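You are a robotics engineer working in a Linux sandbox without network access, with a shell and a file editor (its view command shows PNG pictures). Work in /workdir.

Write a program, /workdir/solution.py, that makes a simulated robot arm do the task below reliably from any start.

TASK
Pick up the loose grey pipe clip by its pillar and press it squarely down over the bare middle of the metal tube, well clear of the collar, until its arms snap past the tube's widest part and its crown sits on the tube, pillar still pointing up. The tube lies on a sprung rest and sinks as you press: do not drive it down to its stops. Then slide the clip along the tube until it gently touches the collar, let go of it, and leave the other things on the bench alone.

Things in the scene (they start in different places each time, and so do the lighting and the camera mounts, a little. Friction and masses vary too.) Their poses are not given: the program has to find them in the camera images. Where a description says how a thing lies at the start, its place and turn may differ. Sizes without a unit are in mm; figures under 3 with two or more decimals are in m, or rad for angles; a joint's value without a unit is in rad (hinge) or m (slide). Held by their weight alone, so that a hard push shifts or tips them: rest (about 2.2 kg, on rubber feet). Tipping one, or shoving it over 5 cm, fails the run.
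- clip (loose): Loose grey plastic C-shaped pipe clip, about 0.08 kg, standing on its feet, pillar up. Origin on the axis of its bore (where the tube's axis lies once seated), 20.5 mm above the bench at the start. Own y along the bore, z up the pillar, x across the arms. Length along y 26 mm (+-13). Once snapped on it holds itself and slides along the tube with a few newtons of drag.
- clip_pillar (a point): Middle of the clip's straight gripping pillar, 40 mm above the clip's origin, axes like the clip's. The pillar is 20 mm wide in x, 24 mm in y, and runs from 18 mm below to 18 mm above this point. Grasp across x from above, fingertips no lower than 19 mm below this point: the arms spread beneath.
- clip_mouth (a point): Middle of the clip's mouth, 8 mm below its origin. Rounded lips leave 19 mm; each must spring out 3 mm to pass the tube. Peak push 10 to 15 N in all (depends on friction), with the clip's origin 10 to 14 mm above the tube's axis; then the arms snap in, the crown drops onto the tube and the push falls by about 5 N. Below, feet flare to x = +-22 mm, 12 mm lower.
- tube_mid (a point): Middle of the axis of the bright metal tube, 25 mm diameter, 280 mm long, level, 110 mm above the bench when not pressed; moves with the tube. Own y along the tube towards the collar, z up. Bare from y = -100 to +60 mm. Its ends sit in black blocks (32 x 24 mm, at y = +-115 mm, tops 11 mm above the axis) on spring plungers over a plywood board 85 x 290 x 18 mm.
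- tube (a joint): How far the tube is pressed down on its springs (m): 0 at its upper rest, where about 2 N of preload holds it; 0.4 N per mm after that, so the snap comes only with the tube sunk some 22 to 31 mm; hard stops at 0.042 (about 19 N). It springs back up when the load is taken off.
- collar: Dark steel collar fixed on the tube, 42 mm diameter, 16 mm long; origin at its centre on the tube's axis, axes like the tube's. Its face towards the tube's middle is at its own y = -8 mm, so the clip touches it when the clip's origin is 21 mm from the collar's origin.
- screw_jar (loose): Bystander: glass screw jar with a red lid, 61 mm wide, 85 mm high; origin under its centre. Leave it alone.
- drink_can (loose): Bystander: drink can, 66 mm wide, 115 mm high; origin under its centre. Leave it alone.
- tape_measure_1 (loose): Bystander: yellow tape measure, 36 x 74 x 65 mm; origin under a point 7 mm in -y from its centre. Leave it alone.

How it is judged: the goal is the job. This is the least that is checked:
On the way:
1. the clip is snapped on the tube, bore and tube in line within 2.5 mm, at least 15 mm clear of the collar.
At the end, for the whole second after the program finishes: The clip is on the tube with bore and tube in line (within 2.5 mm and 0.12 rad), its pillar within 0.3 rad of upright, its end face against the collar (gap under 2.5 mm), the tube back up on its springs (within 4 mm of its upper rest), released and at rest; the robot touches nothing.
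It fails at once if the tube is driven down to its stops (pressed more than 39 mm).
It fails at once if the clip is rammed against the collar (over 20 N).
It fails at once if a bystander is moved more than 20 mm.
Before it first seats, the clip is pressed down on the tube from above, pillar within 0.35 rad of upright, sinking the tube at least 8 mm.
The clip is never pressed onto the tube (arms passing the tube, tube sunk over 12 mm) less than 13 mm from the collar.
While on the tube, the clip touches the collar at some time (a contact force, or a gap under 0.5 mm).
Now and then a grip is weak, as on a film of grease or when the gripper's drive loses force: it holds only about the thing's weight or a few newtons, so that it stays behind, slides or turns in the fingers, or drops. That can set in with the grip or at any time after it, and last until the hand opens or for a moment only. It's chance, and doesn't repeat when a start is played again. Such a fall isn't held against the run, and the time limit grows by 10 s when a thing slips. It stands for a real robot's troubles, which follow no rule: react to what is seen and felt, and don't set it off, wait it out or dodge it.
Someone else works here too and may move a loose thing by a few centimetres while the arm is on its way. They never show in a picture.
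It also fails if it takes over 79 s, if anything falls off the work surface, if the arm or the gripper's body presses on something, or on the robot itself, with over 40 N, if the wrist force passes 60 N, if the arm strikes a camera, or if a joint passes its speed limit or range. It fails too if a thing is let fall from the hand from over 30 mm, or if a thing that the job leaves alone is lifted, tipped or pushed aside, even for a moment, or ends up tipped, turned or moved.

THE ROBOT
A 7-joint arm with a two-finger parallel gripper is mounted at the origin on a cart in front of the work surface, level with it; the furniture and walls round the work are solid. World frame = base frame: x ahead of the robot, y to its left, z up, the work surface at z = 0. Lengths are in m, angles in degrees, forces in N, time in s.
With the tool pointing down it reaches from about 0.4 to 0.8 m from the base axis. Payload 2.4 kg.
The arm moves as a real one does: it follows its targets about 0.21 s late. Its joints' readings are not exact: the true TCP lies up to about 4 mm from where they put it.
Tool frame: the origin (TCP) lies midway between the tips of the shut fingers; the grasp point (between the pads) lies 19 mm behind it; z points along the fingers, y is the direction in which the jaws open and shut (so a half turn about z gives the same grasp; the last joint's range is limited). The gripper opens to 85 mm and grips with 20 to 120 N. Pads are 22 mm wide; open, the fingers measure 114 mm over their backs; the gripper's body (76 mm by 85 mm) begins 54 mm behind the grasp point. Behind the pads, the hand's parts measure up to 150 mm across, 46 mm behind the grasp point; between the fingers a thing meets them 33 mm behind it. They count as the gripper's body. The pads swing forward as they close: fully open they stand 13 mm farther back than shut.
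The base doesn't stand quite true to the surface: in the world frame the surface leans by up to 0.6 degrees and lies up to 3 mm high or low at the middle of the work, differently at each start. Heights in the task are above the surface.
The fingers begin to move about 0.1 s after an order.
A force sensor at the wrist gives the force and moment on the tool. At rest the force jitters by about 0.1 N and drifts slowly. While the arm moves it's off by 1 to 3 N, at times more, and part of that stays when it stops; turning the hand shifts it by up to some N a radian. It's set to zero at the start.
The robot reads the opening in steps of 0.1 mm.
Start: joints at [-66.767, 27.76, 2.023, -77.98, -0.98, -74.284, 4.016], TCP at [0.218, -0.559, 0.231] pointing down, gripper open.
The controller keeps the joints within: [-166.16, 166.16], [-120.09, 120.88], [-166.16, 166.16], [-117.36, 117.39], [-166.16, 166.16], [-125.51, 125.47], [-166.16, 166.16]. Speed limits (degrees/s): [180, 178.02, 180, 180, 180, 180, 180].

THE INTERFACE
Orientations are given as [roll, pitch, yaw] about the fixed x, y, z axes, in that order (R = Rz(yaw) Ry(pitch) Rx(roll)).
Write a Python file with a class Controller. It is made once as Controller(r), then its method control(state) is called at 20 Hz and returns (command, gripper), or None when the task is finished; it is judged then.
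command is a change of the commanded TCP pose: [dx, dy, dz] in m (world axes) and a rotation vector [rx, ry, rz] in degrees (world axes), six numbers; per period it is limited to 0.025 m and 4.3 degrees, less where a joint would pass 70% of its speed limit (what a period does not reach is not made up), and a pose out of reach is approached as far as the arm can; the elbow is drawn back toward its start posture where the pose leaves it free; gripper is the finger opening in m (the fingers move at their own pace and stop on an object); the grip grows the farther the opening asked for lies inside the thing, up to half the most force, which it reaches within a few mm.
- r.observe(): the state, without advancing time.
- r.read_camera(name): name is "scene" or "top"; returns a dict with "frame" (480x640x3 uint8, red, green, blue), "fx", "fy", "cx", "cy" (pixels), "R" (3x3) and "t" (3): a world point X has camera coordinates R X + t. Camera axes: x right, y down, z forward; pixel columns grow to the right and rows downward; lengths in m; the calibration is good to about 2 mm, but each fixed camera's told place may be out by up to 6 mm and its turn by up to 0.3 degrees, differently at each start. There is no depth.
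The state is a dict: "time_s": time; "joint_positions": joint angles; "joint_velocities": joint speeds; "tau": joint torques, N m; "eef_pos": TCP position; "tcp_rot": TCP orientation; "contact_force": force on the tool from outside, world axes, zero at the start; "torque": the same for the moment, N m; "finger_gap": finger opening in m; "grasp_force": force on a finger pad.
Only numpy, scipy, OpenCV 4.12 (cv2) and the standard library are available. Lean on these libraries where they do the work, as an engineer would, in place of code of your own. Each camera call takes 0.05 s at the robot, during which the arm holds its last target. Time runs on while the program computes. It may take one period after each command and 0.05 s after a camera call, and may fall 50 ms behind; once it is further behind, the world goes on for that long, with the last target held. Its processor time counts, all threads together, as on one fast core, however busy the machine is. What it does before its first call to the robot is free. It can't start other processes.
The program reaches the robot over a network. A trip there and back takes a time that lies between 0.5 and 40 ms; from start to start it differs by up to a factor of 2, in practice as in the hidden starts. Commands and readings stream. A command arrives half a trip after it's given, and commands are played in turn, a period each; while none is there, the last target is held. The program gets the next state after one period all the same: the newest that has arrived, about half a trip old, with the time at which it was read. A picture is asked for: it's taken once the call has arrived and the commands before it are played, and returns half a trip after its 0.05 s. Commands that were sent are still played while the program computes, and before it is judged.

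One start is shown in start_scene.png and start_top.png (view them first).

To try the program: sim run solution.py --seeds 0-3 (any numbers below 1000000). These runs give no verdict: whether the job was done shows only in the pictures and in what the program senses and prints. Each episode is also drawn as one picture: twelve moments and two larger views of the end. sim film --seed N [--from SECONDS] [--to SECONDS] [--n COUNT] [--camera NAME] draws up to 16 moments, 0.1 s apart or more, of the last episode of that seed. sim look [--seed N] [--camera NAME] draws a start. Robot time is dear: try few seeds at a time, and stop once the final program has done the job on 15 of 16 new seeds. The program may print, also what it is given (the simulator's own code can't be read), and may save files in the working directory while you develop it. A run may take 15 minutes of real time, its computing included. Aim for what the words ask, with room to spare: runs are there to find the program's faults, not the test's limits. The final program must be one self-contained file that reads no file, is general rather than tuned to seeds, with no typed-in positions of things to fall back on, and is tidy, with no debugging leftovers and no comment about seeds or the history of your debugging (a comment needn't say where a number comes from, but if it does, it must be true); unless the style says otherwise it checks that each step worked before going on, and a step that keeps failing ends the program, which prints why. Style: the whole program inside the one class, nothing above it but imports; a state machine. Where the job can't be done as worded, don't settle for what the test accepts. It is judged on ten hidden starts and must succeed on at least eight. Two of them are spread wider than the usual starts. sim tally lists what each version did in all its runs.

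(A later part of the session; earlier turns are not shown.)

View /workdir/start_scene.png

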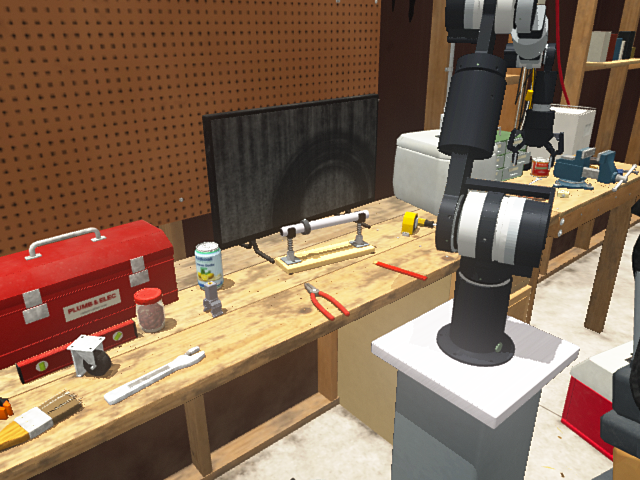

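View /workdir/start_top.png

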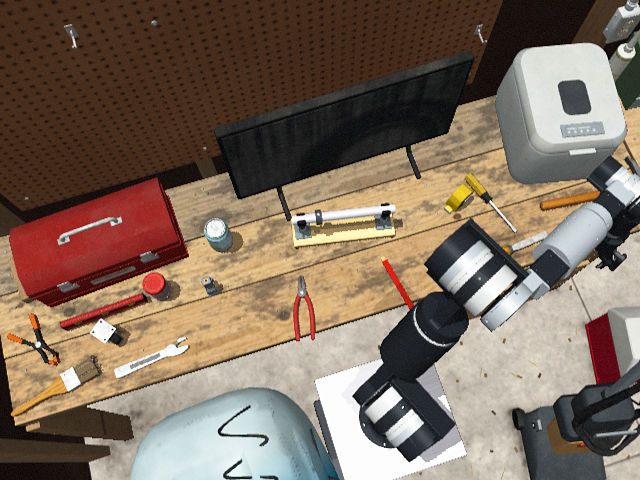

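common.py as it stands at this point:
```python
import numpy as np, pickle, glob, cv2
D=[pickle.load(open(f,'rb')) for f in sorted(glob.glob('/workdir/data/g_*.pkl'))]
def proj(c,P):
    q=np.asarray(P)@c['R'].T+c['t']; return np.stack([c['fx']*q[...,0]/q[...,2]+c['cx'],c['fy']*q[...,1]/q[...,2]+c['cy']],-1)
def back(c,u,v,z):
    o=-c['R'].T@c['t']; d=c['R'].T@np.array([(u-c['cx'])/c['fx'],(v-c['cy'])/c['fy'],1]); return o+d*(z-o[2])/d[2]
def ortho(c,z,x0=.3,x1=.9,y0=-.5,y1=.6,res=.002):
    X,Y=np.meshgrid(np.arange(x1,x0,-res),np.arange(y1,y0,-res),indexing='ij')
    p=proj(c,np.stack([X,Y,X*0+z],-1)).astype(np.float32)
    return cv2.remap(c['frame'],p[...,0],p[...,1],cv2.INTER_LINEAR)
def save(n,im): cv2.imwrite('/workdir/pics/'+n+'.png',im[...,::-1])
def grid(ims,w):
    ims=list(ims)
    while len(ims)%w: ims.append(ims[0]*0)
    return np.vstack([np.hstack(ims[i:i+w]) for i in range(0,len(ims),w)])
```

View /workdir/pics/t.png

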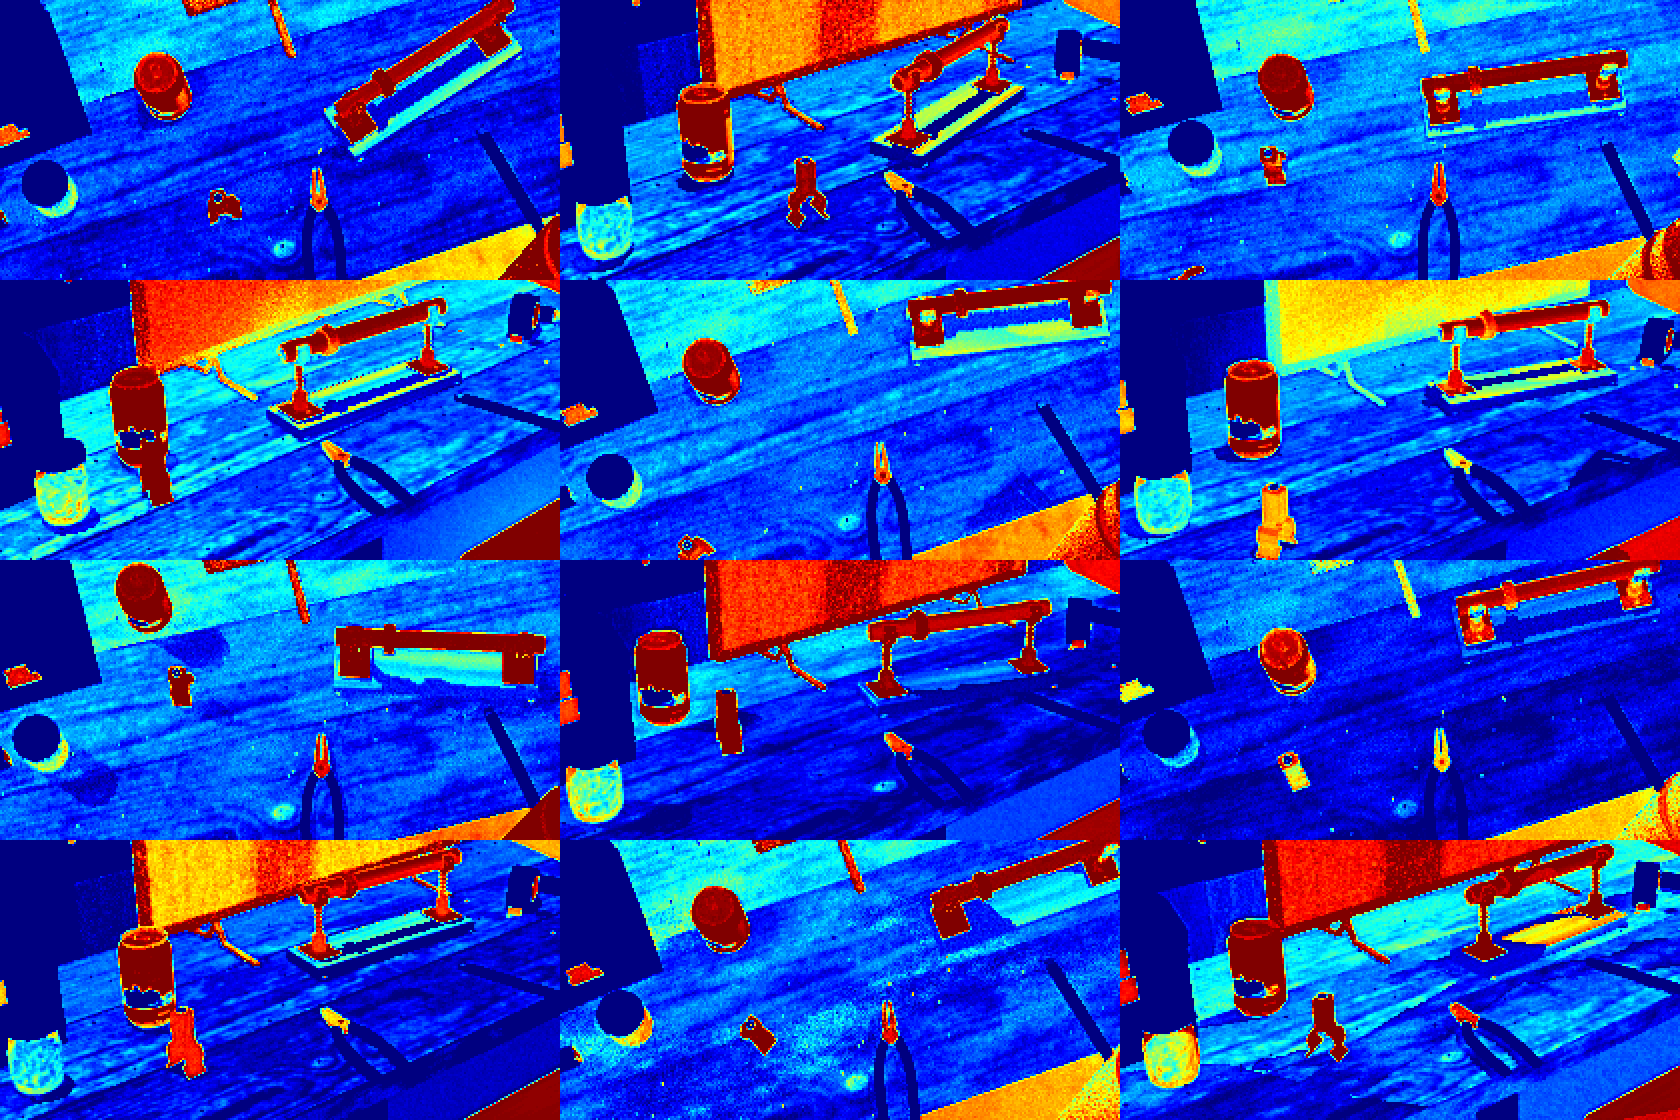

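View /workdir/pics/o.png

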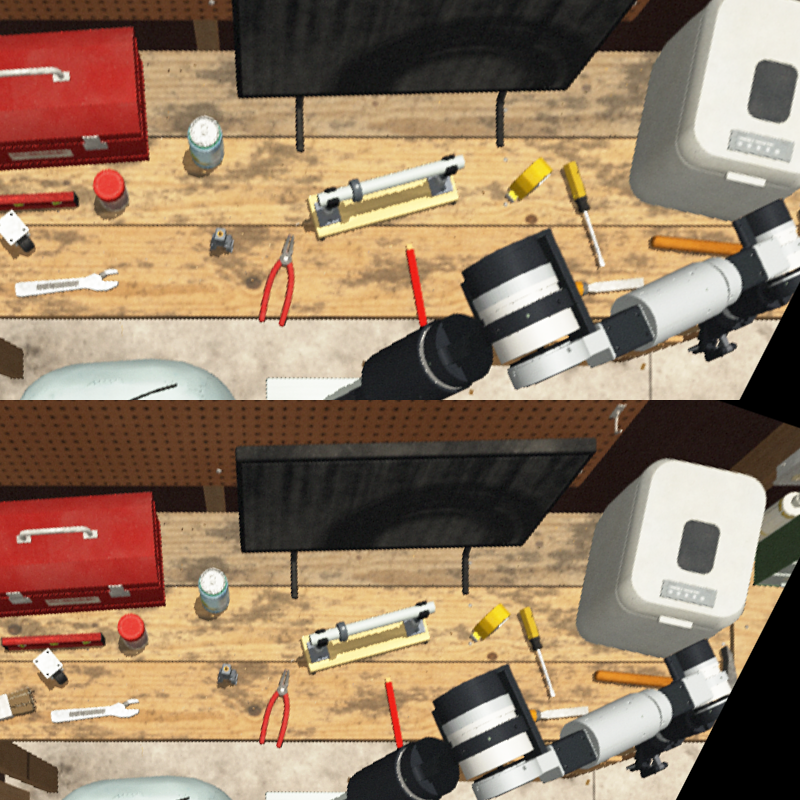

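```bash
cd /workdir; cat > vis.py <<'E'
from common import *
from scipy.optimize import least_squares
from scipy.spatial.transform import Rotation as Rot
import time
def pieces(p=None):
    # inner/outer outline of one arm
    if p is None: p=[10,22.,16,15,19,5,18,-4,14.5,-9,23,-19.5,  0,13,9,10,13,3,12.5,-3,9.5,-8,20,-20.5]
    p=np.array(p,float).reshape(2,6,2); o,i=p
    out=[]
    for s in (1,-1):
        for k in range(5):
            q=np.array([o[k],o[k+1],i[k+1],i[k]])
            out.append([[s*x,y,z] for x,z in q for y in(-13,13)])
    out.append([[x,y,z] for x in(-10,10) for y in(-12,12) for z in (14,58)])
    return np.array(out)*1e-3
PC=pieces()
BR=np.array([[5.5*np.cos(a),5.5*np.sin(a),58] for a in np.arange(8)*np.pi/4])*1e-3
def grey(c):
    f=c['frame'].astype(np.float32)+4
    r=f[...,2]/f[...,0]
    X,Y=np.mgrid[.35:.6:20j,-.2:.45:40j]; u=proj(c,np.stack([X,Y,0*X],-1)).astype(int)
    r/=np.median(r[u[...,1],u[...,0]])
    return np.clip((r-1.15)/.2,0,1)*np.clip((2.3-r)/.2,0,1)
def render(c,R,p,box,shift,PC):
    S=4
    im=np.zeros((box[3]*S,box[2]*S),np.uint8)
    def px(P): return np.round(((proj(c,P@R.T+p)+shift-box[:2]+.5)*S-.5)*16).astype(np.int32)
    for q in px(PC): cv2.fillConvexPoly(im,cv2.convexHull(q),255,8,4)
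    cv2.fillConvexPoly(im,px(BR),0,8,4)
    return cv2.GaussianBlur(cv2.resize(im,tuple(box[2:]),interpolation=cv2.INTER_AREA).astype(np.float32)/255,(0,0),.8)
def Rz(a): return Rot.from_euler('z',a).as_matrix()
def find(d):
    cs=[d['top'],d['scene']]; G=[grey(c) for c in cs]
    n,l,st,ce=cv2.connectedComponentsWithStats((G[0]>.5).astype(np.uint8))
    res=[]
    for k in range(1,n):
        P=back(cs[0],*ce[k],.035)
        if not(70<st[k,4]<400 and .28<P[0]<.7 and -.4<P[1]<.6): continue
        p=np.array([P[0],P[1],.0205]); boxes=[];T=[]
        for c,g in zip(cs,G):
            u=proj(c,P).astype(int); b=np.array([u[0]-24,u[1]-28,48,56]); boxes.append(b); T.append(cv2.GaussianBlur(g[b[1]:b[1]+b[3],b[0]:b[0]+b[2]],(0,0),.8))
        best=[]
        for a in np.arange(12)*np.pi/12:
            s=0;sh=[]
            for c,b,t in zip(cs,boxes,T):
                m=render(c,Rz(a),p,b,0,PC)[7:-7,7:-7]
                v=cv2.matchTemplate(t,m,cv2.TM_CCOEFF_NORMED); _,mx,_,loc=cv2.minMaxLoc(v); s+=mx; sh+=[loc[0]-7,loc[1]-7]
            best.append((s/2,a,sh))
        s,a,sh=max(best)
        res.append((s,a,sh,p,boxes,T))
    res.sort(key=lambda r:-r[0])
    s,a,sh,p,boxes,T=res[0]
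    def f(x,PC=PC): return np.concatenate([(render(c,Rz(x[0]*.1),p,b,x[1+2*j:3+2*j],PC)-t).ravel() for j,(c,b,t) in enumerate(zip(cs,boxes,T))])
    x=gn(f,np.r_[a*10,sh])
    return dict(x=x,f=f,p=p,boxes=boxes,T=T,sc=[round(r[0],2) for r in res],cs=cs)
def gn(f,x,h=.3):
    jac=lambda x:np.stack([(f(x+e)-f(x-e))/(2*h) for e in np.eye(len(x))*h],1)
    return least_squares(f,x,jac,max_nfev=8).x
if __name__=='__main__':
    ims=[];F=[]
    for i,d in enumerate(D):
        t=time.time(); r=find(d); F.append(r); x=r['x']
        Ps=[back(c,*(proj(c,r['p'])+x[1+2*j:3+2*j]),.0205) for j,c in enumerate(r['cs'])]
        print(i,r['sc'],round(np.degrees(x[0]*.1)),Ps[0][:2].round(3),((Ps[1]-Ps[0])[:2]*1e3).round(1),round(time.time()-t,2))
    p0=np.array([10,22.,16,15,19,5,18,-4,14.5,-9,23,-19.5,  0,13,9,10,13,3,12.5,-3,9.5,-8,20,-20.5]);p=p0
    for it in range(3):
        p=gn(lambda p:np.concatenate([r['f'](r['x'],pieces(p)) for r in F]+[(p-p0)*.3]),p,.5)
        for r in F: r['x']=gn(lambda x:r['f'](x,pieces(p)),r['x'])
        print(p.round(1))
    for r in F:
        e=r['f'](r['x'],pieces(p)).reshape(2,56,48)
        for j in range(2): ims.append(cv2.resize((np.stack([r['T'][j],r['T'][j]+e[j],r['T'][j]+e[j]],-1).clip(0,1)*255).astype(np.uint8),None,fx=4,fy=4,interpolation=cv2.INTER_NEAREST))
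    save('t',grid(ims,8))
E
python3 vis.py
```

View /workdir/pics/t.png

```text
0 [0.97, 0.56, 0.45, 0.39, 0.32] 76 [0.411 0.257] [ 1.  -3.2] 0.1
1 [0.96, 0.63, 0.49, 0.42, 0.3, 0.28] 61 [0.516 0.389] [-5.8 -6. ] 0.09
2 [0.91, 0.67, 0.52, 0.52] 150 [0.463 0.343] [-10.7   4.4] 0.07
3 [0.96, 0.63, 0.51, 0.48, 0.28] 57 [0.372 0.35 ] [2.9 8. ] 0.08
4 [0.94, 0.55, 0.5, 0.32, 0.18] 41 [0.396 0.314] [9.9 1. ] 0.08
5 [0.93, 0.67, 0.47] 15 [0.45  0.339] [9.6 0.6] 0.05
6 [0.91, 0.56, 0.47, 0.29, 0.28] 168 [0.482 0.333] [13.8 -1.8] 0.08
7 [0.89, 0.56, 0.46, 0.42] 28 [0.443 0.354] [-6.7 -2.9] 0.07
8 [0.85, 0.66, 0.52, 0.3] 107 [0.52  0.307] [-10.2   2.5] 0.07
9 [0.96, 0.59, 0.49] 41 [0.413 0.337] [11.3 -1.2] 0.06
10 [0.96, 0.66, 0.46, 0.18] 119 [0.366 0.401] [ 6.4 -6.4] 0.06
11 [0.97, 0.67, 0.49, 0.3] 161 [0.533 0.283] [-1.9  7.2] 0.06
12 [0.94, 0.58, 0.46, 0.44] 150 [0.443 0.309] [-0.8 -5.6] 0.06
13 [0.97, 0.63, 0.44] 150 [0.442 0.415] [-3.8 -5.4] 0.05
14 [0.98, 0.63, 0.6, 0.46] 170 [0.568 0.288] [ 2.6 -1.5] 0.06
15 [0.89, 0.57, 0.46] 164 [0.453 0.304] [-3.9 -8.5] 0.06
16 [0.91, 0.67, 0.45] 9 [0.428 0.32 ] [16.  -0.1] 0.06
17 [0.95, 0.67, 0.53, 0.25] 152 [0.495 0.204] [-2.1 12.1] 0.07
18 [0.89, 0.67, 0.56, 0.45] 4 [0.479 0.336] [-1.1 -9.8] 0.07
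19 [0.81, 0.64, 0.42] 23 [0.542 0.241] [-9.4 -3.1] 0.07
20 [0.96, 0.66, 0.44] 140 [0.4  0.29] [  2.5 -13.1] 0.07
21 [0.96, 0.67, 0.62, 0.45, 0.29] 38 [0.442 0.289] [ 5.9 -2.5] 0.09
22 [0.96, 0.62, 0.55] -7 [0.353 0.325] [-17.1   9.5] 0.05
23 [0.88, 0.69, 0.56, 0.45, 0.3] 70 [0.506 0.375] [-3.5  2.4] 0.09
[  8.7  15.9  15.7  13.3  18.9   3.4  18.5  -2.5  12.9  -9.8  21.8 -18.7
   4.5  15.2  11.6  11.6  15.3   3.7  13.6  -2.2  10.4  -8.9  20.  -20.3]
[  9.6  14.8  15.8  13.1  19.    2.9  17.6  -4.   12.5  -8.8  21.7 -18.2
   5.1  14.4  11.6  12.7  16.    2.8  14.1  -2.9  10.3  -8.3  19.9 -20.2]
[  9.5  14.8  15.8  13.1  19.1   2.9  17.6  -4.   12.5  -8.8  21.7 -18.2
   5.1  14.5  11.6  12.7  16.    2.8  14.1  -2.9  10.3  -8.3  19.9 -20.2]
```

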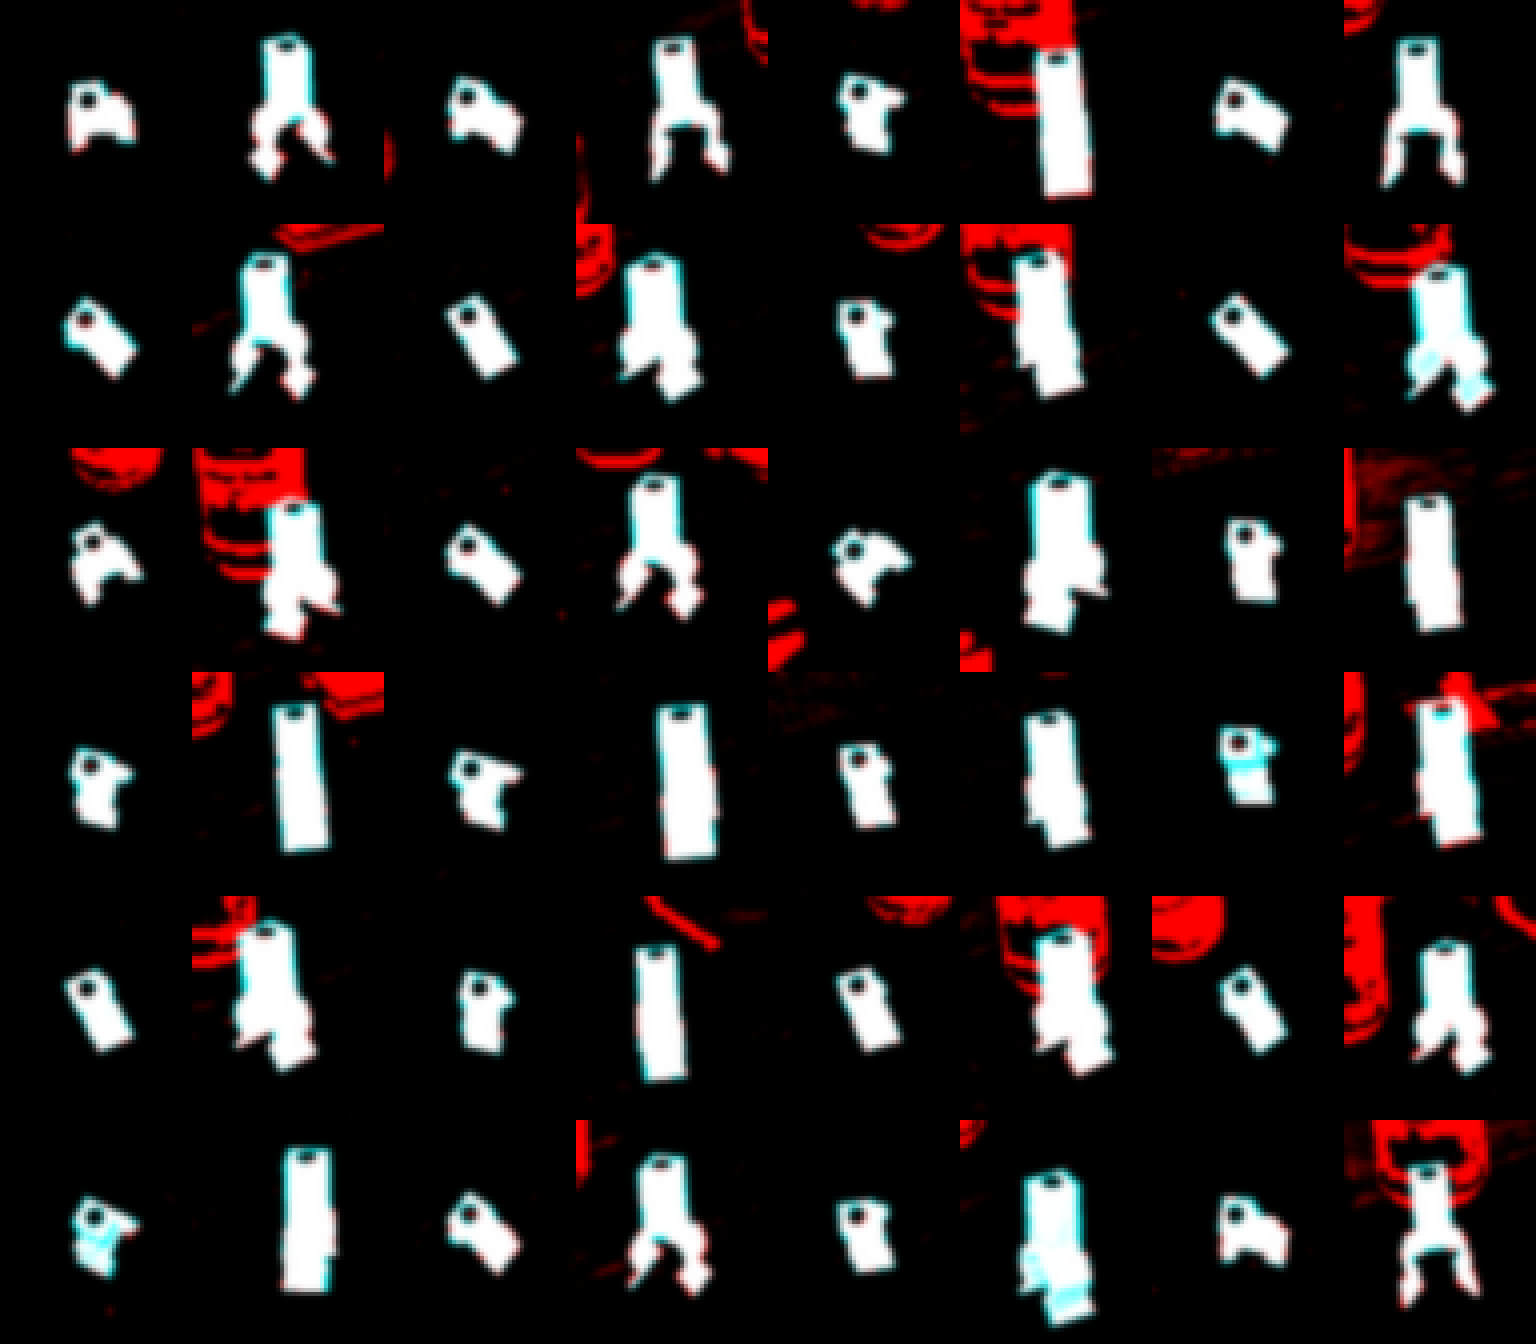

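```bash
cd /workdir; cat > vt.py <<'E'
from vis import *
def grey(c):
    f=c['frame'].astype(np.float32)+4
    r=f[...,2]/f[...,0]
    X,Y=np.mgrid[.35:.6:20j,-.2:.45:40j]; u=proj(c,np.stack([X,Y,0*X],-1)).astype(int)
    r/=np.median(r[u[...,1],u[...,0]])
    return np.clip((r-1.15)/.2,0,1)*np.clip((2.3-r)/.2,0,1), r
def white(c):
    g,r=grey(c); return np.clip((r-1.25)/.15,0,1)*np.clip((c['frame'][...,2].astype(np.float32)-90)/60,0,1)
A=np.arange(16)*np.pi/8
def cyl(r,a,b): return np.array([[r*np.cos(t),y,r*np.sin(t)] for t in A for y in (a,b)])*1e-3
def box(x,y,z): return np.array([[a,b,c] for a in x for b in y for c in z])*1e-3
def parts(c,R,p,cy):
    e=R.T@(-c['R'].T@c['t']-p); s=np.sign(e[0])
    return [(cyl(12.5,-140,140),255),(cyl(21,cy-8,cy+8),0),(cyl(12.5,cy+8,140) if e[1]>cy*1e-3 else cyl(12.5,-140,cy-8),255)]+[(box((s*10,s*16),(y-10,y+10),(-14,11)),0) for y in(-115,115)]
def rend(c,R,p,box,shift,PS):
    S=4
    im=np.zeros((box[3]*S,box[2]*S),np.uint8)
    def px(P): return np.round(((proj(c,P@R.T+p)+shift-box[:2]+.5)*S-.5)*16).astype(np.int32)
    for q,v in PS: cv2.fillConvexPoly(im,cv2.convexHull(px(q)),v,8,4)
    return cv2.GaussianBlur(cv2.resize(im,tuple(box[2:]),interpolation=cv2.INTER_AREA).astype(np.float32)/255,(0,0),.8)
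ims=[]
for i,d in enumerate(D):
    t0=time.time()
    cs=[d['top'],d['scene']]; W=[white(c) for c in cs]
    n,l,st,ce=cv2.connectedComponentsWithStats(cv2.morphologyEx((W[0]>.5).astype(np.uint8),cv2.MORPH_OPEN,np.ones((3,3))))
    best=[]
    for k in range(1,n):
        P=back(cs[0],*ce[k],.11)
        if not(250<st[k,4]<1500 and .3<P[0]<.75 and -.4<P[1]<.4): continue
        v,u=np.nonzero(l==k); Q=np.array([back(cs[0],a,b,.11) for a,b in zip(u,v)])
        ax=np.linalg.svd(Q-P,full_matrices=False)[2][0]
        for sg in (1,-1):
            a=np.arctan2(-sg*ax[0],sg*ax[1]); R=Rz(a); p=P+R[:,1]*.02; sc=0;sh=[];bs=[];T=[]
            for c,w in zip(cs,W):
                u=proj(c,p).astype(int); b=np.array([u[0]-85,u[1]-60,170,120]); t=cv2.GaussianBlur(w[b[1]:b[1]+b[3],b[0]:b[0]+b[2]],(0,0),.8)
                m=rend(c,R,p,b,0,parts(c,R,p,68))[14:-14,14:-14]
                _,mx,_,loc=cv2.minMaxLoc(cv2.matchTemplate(t,m,cv2.TM_CCOEFF_NORMED)); sc+=mx/2; sh+=[loc[0]-14,loc[1]-14]; bs.append(b);T.append(t)
            best.append((sc,a,sh,p,bs,T))
    best.sort(key=lambda r:-r[0]); sc,a,sh,p,bs,T=best[0]
    def f(x): return np.concatenate([(rend(c,Rz(x[j*5]*.02),p,b,x[1+2*j:3+2*j],parts(c,Rz(a),p,68+x[6]*3))-t).ravel() for j,(c,b,t) in enumerate(zip(cs,bs,T))])
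    x=gn(f,np.r_[a*50,sh,a*50,0])
    Ps=[back(c,*(proj(c,p)+x[1+2*j:3+2*j]),.11) for j,c in enumerate(cs)]
    print(i,[round(b[0],2) for b in best],np.degrees([a,x[0]*.02,x[5]*.02]).round(1),round(68+3*x[6],1),Ps[0][:2].round(3),((Ps[1]-Ps[0])[:2]*1e3).round(1),round(time.time()-t0,2))
    e=f(x).reshape(2,120,170)
    for j in range(2): ims.append(cv2.resize((np.stack([T[j],T[j]+e[j],T[j]+e[j]],-1).clip(0,1)*255).astype(np.uint8)[20:-10,15:-15],None,fx=2,fy=2,interpolation=cv2.INTER_NEAREST))
save('t',grid(ims,6))
E
python3 vt.py
```

View /workdir/pics/t.png

```text
0 [0.71, 0.66, 0.42, 0.42] [15.3 15.2 15.4] 71.5 [ 0.502 -0.064] [ 0.8 -1.5] 0.18
1 [0.85, 0.76, 0.33, 0.33, 0.22, 0.18] [-16.7 -16.9 -18. ] 68.0 [0.499 0.047] [-9.9 -2.8] 0.13
2 [0.66, 0.56, 0.45, 0.43, 0.24, 0.21, 0.19, 0.17] [-13.9 -14.2 -15. ] 67.7 [ 0.514 -0.133] [-22.3  18.4] 0.18
3 [0.78, 0.68, 0.37, 0.36, 0.24, 0.19] [3.3 3.  2.7] 70.7 [ 0.494 -0.081] [6.8 4.1] 0.17
4 [0.81, 0.74, 0.32, 0.31, 0.22, 0.18] [-7.4 -7.7 -7.8] 69.0 [0.515 0.08 ] [14.9 -1. ] 0.18
5 [0.71, 0.61, 0.4, 0.39, 0.24, 0.19] [-15.1 -11.4 -11.4] 69.7 [ 0.532 -0.083] [18.9 -6.9] 0.17
6 [0.79, 0.65, 0.41, 0.39, 0.21, 0.16] [-5.2 -4.2 -5. ] 70.4 [ 0.506 -0.031] [15.  -7.1] 0.18
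7 [0.83, 0.74, 0.37, 0.35, 0.27, 0.22] [ -9.3  -9.5 -10. ] 69.1 [0.527 0.025] [-11.   -1.1] 0.14
8 [0.59, 0.51, 0.36, 0.32, 0.19, 0.15] [8.7 9.5 9.4] 70.7 [ 0.512 -0.173] [-10.4   0.6] 0.19
9 [0.74, 0.72, 0.32, 0.32, 0.28, 0.23] [-169.8 -170.2 -169. ] 75.7 [0.527 0.051] [ 23.  -18.3] 0.23
10 [0.7, 0.63, 0.36, 0.35, 0.23, 0.19] [-12.4 -12.3 -12.7] 70.0 [ 0.542 -0.119] [ 4.7 -8. ] 0.21
11 [0.63, 0.52, 0.43, 0.42, 0.26, 0.24, 0.21, 0.19] [-21.2 -16.1 -16.3] 68.3 [ 0.482 -0.071] [1.8 6.8] 0.28
12 [0.79, 0.75, 0.33, 0.31, 0.18, 0.15] [ -8.8 -11.2  -9.8] 68.6 [0.527 0.086] [  8.2 -12.9] 0.19
13 [0.79, 0.76, 0.32, 0.31, 0.2, 0.16] [-8.1 -8.4 -8.9] 69.7 [0.53  0.075] [-1.3 -8.9] 0.4
14 [0.64, 0.58, 0.37, 0.36, 0.21, 0.17] [13.  12.6 12.6] 71.7 [ 0.494 -0.101] [ 3.3 -3.1] 0.32
15 [0.65, 0.65, 0.29, 0.27, 0.2, 0.16] [157.3 163.7 164.5] 75.3 [0.504 0.092] [-10.9  -5.8] 0.36
16 [0.77, 0.62, 0.44, 0.39, 0.27, 0.22] [-5.8 -4.7 -5.2] 69.4 [ 0.542 -0.096] [15.3 -0.5] 0.22
17 [0.7, 0.57, 0.46, 0.42, 0.27, 0.23] [-5.6 -5.1 -5.6] 71.4 [ 0.487 -0.159] [-0.7 11.1] 0.21
18 [0.79, 0.71, 0.41, 0.39, 0.19, 0.16] [-14.  -14.5 -14.9] 69.2 [ 0.579 -0.114] [ -3.1 -10.7] 0.23
19 [0.77, 0.68, 0.44, 0.43, 0.18, 0.15] [-14.8 -15.2 -15.4] 69.8 [ 0.517 -0.059] [-7.9 -2.9] 0.18
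20 [0.64, 0.62, 0.35, 0.32, 0.26, 0.2] [-13.8 -14.2 -13.1] 69.4 [ 0.538 -0.013] [ 10.4 -20. ] 0.2
21 [0.66, 0.58, 0.35, 0.35, 0.24, 0.2] [0.6 1.  0.2] 74.1 [ 0.516 -0.137] [ 13.7 -15.2] 0.21
22 [0.61, 0.57, 0.43, 0.42] [9.5 5.2 6.9] 70.1 [ 0.562 -0.103] [-19.   15.1] 0.39
23 [0.84, 0.72, 0.38, 0.37, 0.24, 0.2] [-13.1 -13.5 -13.7] 69.0 [ 0.606 -0.079] [ 3.4 -3.5] 0.36
```

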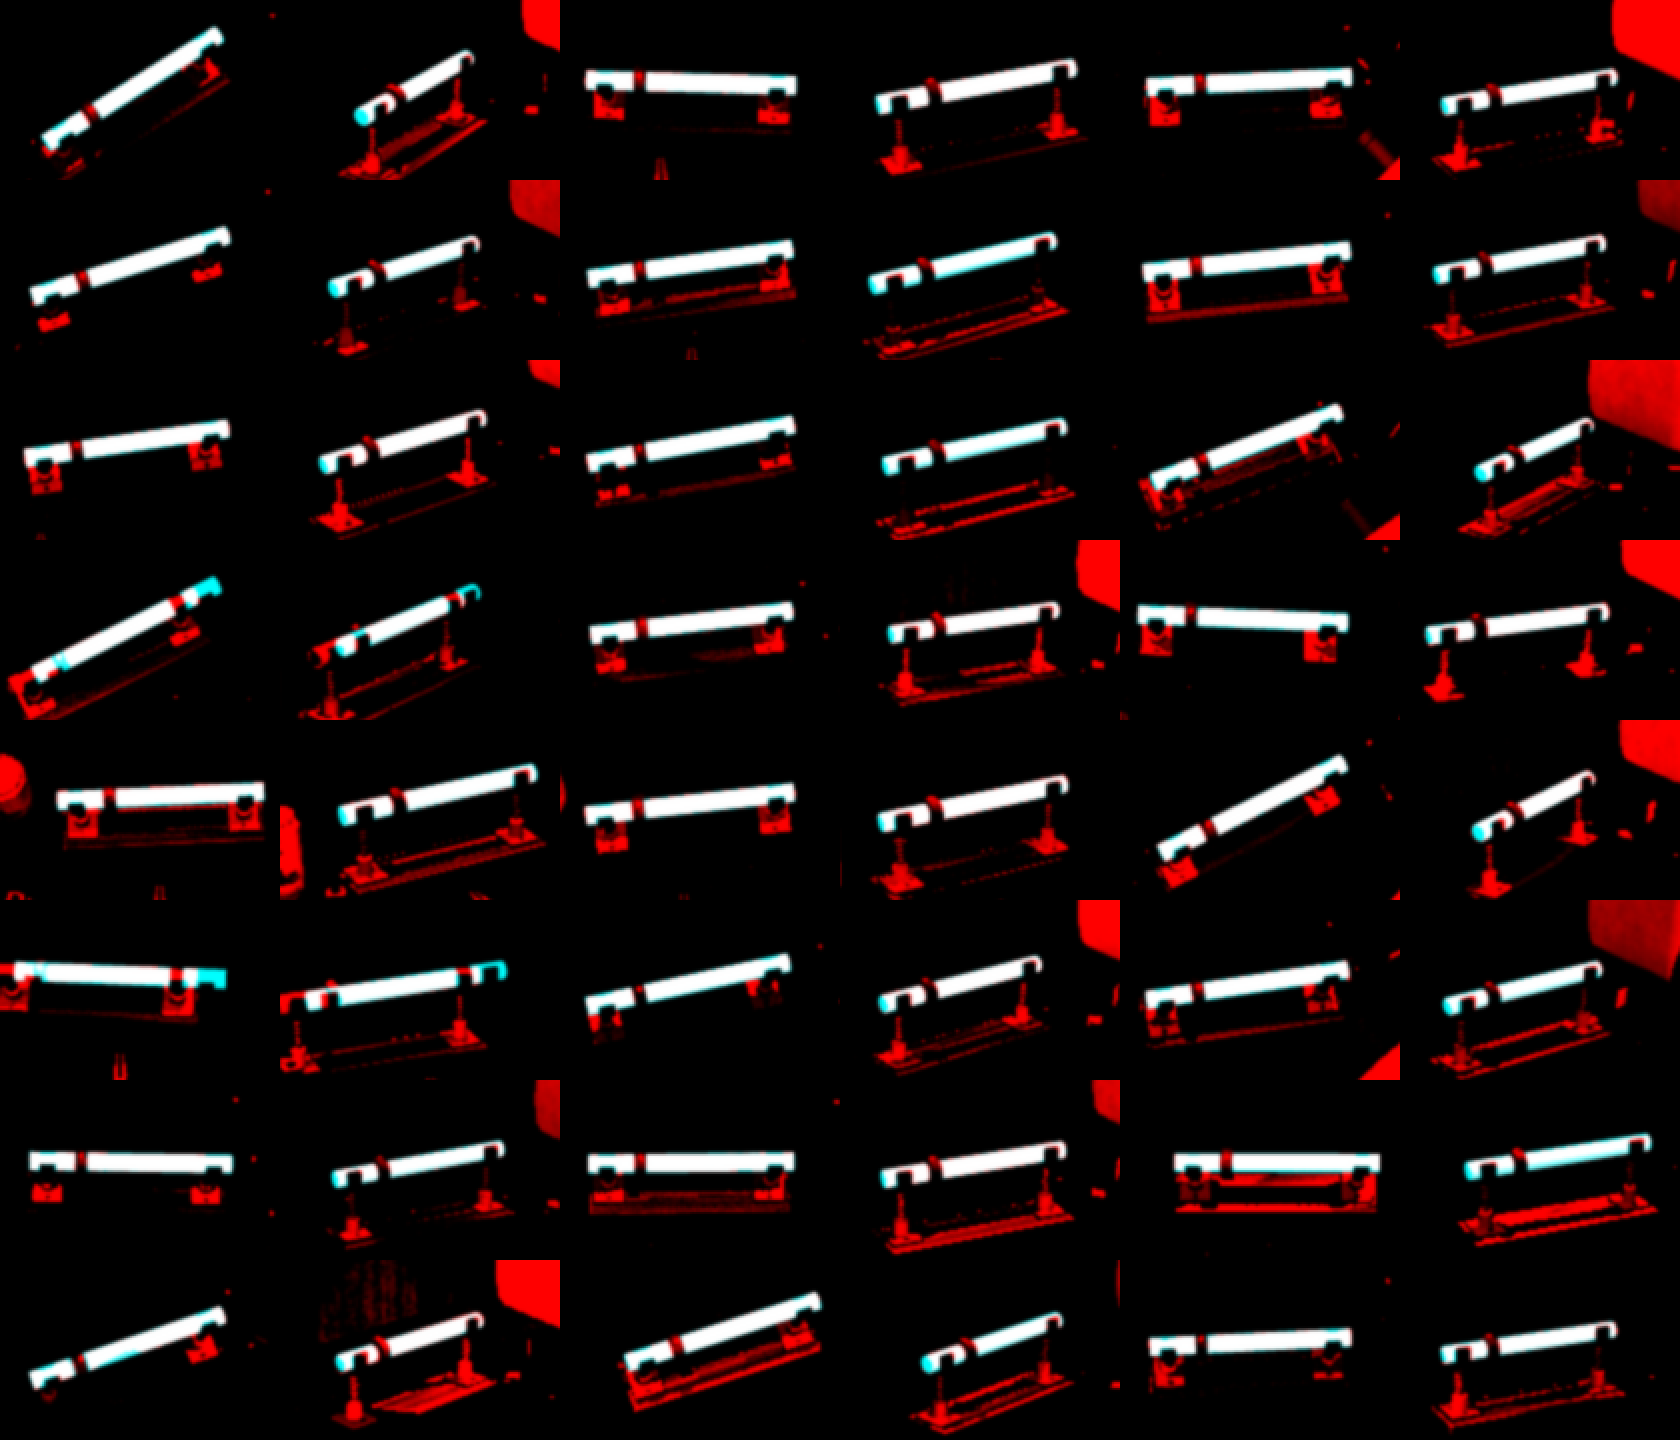

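```bash
cd /workdir; cat > exp1.py <<'E'
import numpy as np, pickle
from scipy.spatial.transform import Rotation as Rot
class Controller:
    def __init__(s, r):
        s.r=r; s.g=s.run(); s.log=[]; s.pics=[]; s.grip=.05; s.tag=''; s.p=None
    def control(s, st):
        s.st=st
        if s.p is None: s.p=st['eef_pos'].copy(); s.R=Rot.from_euler('xyz',st['tcp_rot'],degrees=True)
        s.log.append(dict(st,cmd=s.p.copy(),tag=s.tag))
        try: p,R=next(s.g)
        except StopIteration:
            pickle.dump((s.log,s.pics),open('/workdir/data/e1.pkl','wb')); return None
        c=np.r_[p-s.p,(R*s.R.inv()).as_rotvec(degrees=True)]; s.p=p.copy(); s.R=R
        return c,s.grip
    def mv(s,p,yaw,T,w=.6):
        p0=s.p.copy(); y0=s.yaw; n=int(T*20)
        for k in range(1,n+1):
            u=k/n; u=u*u*(3-2*u) 
            s.yaw=y0+(yaw-y0)*u
            yield p0+(np.array(p)-p0)*u, Rot.from_euler('xyz',[180,0,s.yaw],degrees=True)
        yield from s.wait(w)
    def wait(s,T):
        for k in range(int(T*20)): yield s.p,s.R
    def pic(s): s.pics.append(dict(st=s.st,top=s.r.read_camera('top'),scene=s.r.read_camera('scene')))
    def run(s):
        s.yaw=-68.7
        s.pic()
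        yield from s.mv([.40,-.25,.26],-40,2,0)
        c=np.array([.411,.256])
        yield from s.mv([*c,.15],-14,3); s.pic()
        yield from s.mv([*c,.052],-14,1.5); s.pic()
        s.grip=0; yield from s.wait(1); s.pic()
        yield from s.mv([*c,.10],-14,1); s.pic()
        yield from s.mv([*c,.10],76,2); s.pic()
        yield from s.mv([*c,.21],76,1.5); s.pic()
        yield from s.mv([.42,-.05,.21],105.3,2); s.pic()
        m=np.array([.502,-.064]); ax=np.array([np.cos(np.radians(15.3)),np.sin(np.radians(15.3))])
        yield from s.mv([*m,.21],105.3,1); s.pic()
        s.tag='free'
        for d in ([0,0,-.02],[0,0,.02],[.005,0,0],[-.005,0,0],[0,.03,0],[0,-.03,0],[0,0,-.03]):
            yield from s.mv(s.p+d,105.3,1.5,1)
        s.pic()
        s.tag='press'; f0=s.st['contact_force'].copy()
        while s.p[2]>.115:
            f=s.st['contact_force']-f0
            if f[2]>15 or np.hypot(*f[:2])>7: break
            yield s.p+[0,0,-.0004],s.R
        yield from s.wait(1); s.pic()
        s.tag='up'
        yield from s.mv([*m,.14],105.3,2); s.pic()
E
sim run exp1.py --seeds 0; cat > plot.py <<'E'
import numpy as np, cv2
def plot(name,t,panels,W=1700,H=260):
    out=[]
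    for title,Y in panels:
        Y=np.array(Y,float).reshape(len(t),-1); im=np.full((H,W,3),255,np.uint8); lo,hi=np.nanmin(Y),np.nanmax(Y)+1e-9
        X=(60+(t-t[0])/(t[-1]-t[0])*(W-70)); fy=lambda v:H-15-(v-lo)/(hi-lo)*(H-30)
        st=10**np.floor(np.log10((hi-lo)/3)); st*= 1 if (hi-lo)/st<12 else 2 if (hi-lo)/st<24 else 5
        for v in np.arange(np.ceil(lo/st)*st,hi,st):
            cv2.line(im,(60,int(fy(v))),(W,int(fy(v))),(220,)*3); cv2.putText(im,'%.4g'%round(v,6),(0,int(fy(v))+4),0,.4,(0,0,0))
        for s in range(int(t[0])+1,int(t[-1])+1):
            x=int(np.interp(s,t,X)); cv2.line(im,(x,0),(x,H),(220,)*3); cv2.putText(im,str(s),(x,H-2),0,.35,(0,0,0))
        for y,c in zip(Y.T,[(0,0,255),(0,160,0),(255,0,0),(0,0,0),(200,0,200),(0,180,180),(200,200,0)]): cv2.polylines(im,[np.c_[X,fy(y)].astype(np.int32)],False,c,1,16)
        cv2.putText(im,title,(70,14),0,.5,(0,0,0)); out.append(im)
    cv2.imwrite('/workdir/pics/'+name+'.png',np.vstack(out))
E
cat > p1.py <<'E'
from common import *; from plot import plot
L,P=pickle.load(open('data/e1.pkl','rb')); g=lambda k:np.array([l[k] for l in L])
plot('p',g('time_s'),[('pos',g('eef_pos')),('err mm',np.clip((g('eef_pos')-g('cmd'))*1e3,-4,4)),('F',g('contact_force')),('M',g('torque')),('gap,gf',np.c_[g('finger_gap')*1e3,g('grasp_force')]),('q',g('joint_positions'))])
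ims=[]
for d in P[1:]:
    for n in('top','scene'):
        c=d[n];a,b=proj(c,d['st']['eef_pos']).round().astype(int); im=cv2.resize(c['frame'][b-45:b+45,a-45:a+45],None,fx=3,fy=3,interpolation=cv2.INTER_NEAREST); cv2.circle(im,(136,136),2,(0,255,0),-1); ims.append(im)
save('t',grid(ims,6))
E
python3 p1.py; ls pics
```

View /workdir/pics/t.png

View /workdir/pics/p.png

```text
seed 0: ran (51.53 s)
  peaks (forces smoothed over 0.04 s; joint_speed as a share of its limit): {'wrist_N': 0.45, 'joint_speed': 0.34}
seed 0 drawn, picture: /workdir/pics/film_25_0.png
1 run
film_25_0.png
look_1.png
look_2.png
look_3.png
o.png
p.png
t.png
z.png
```

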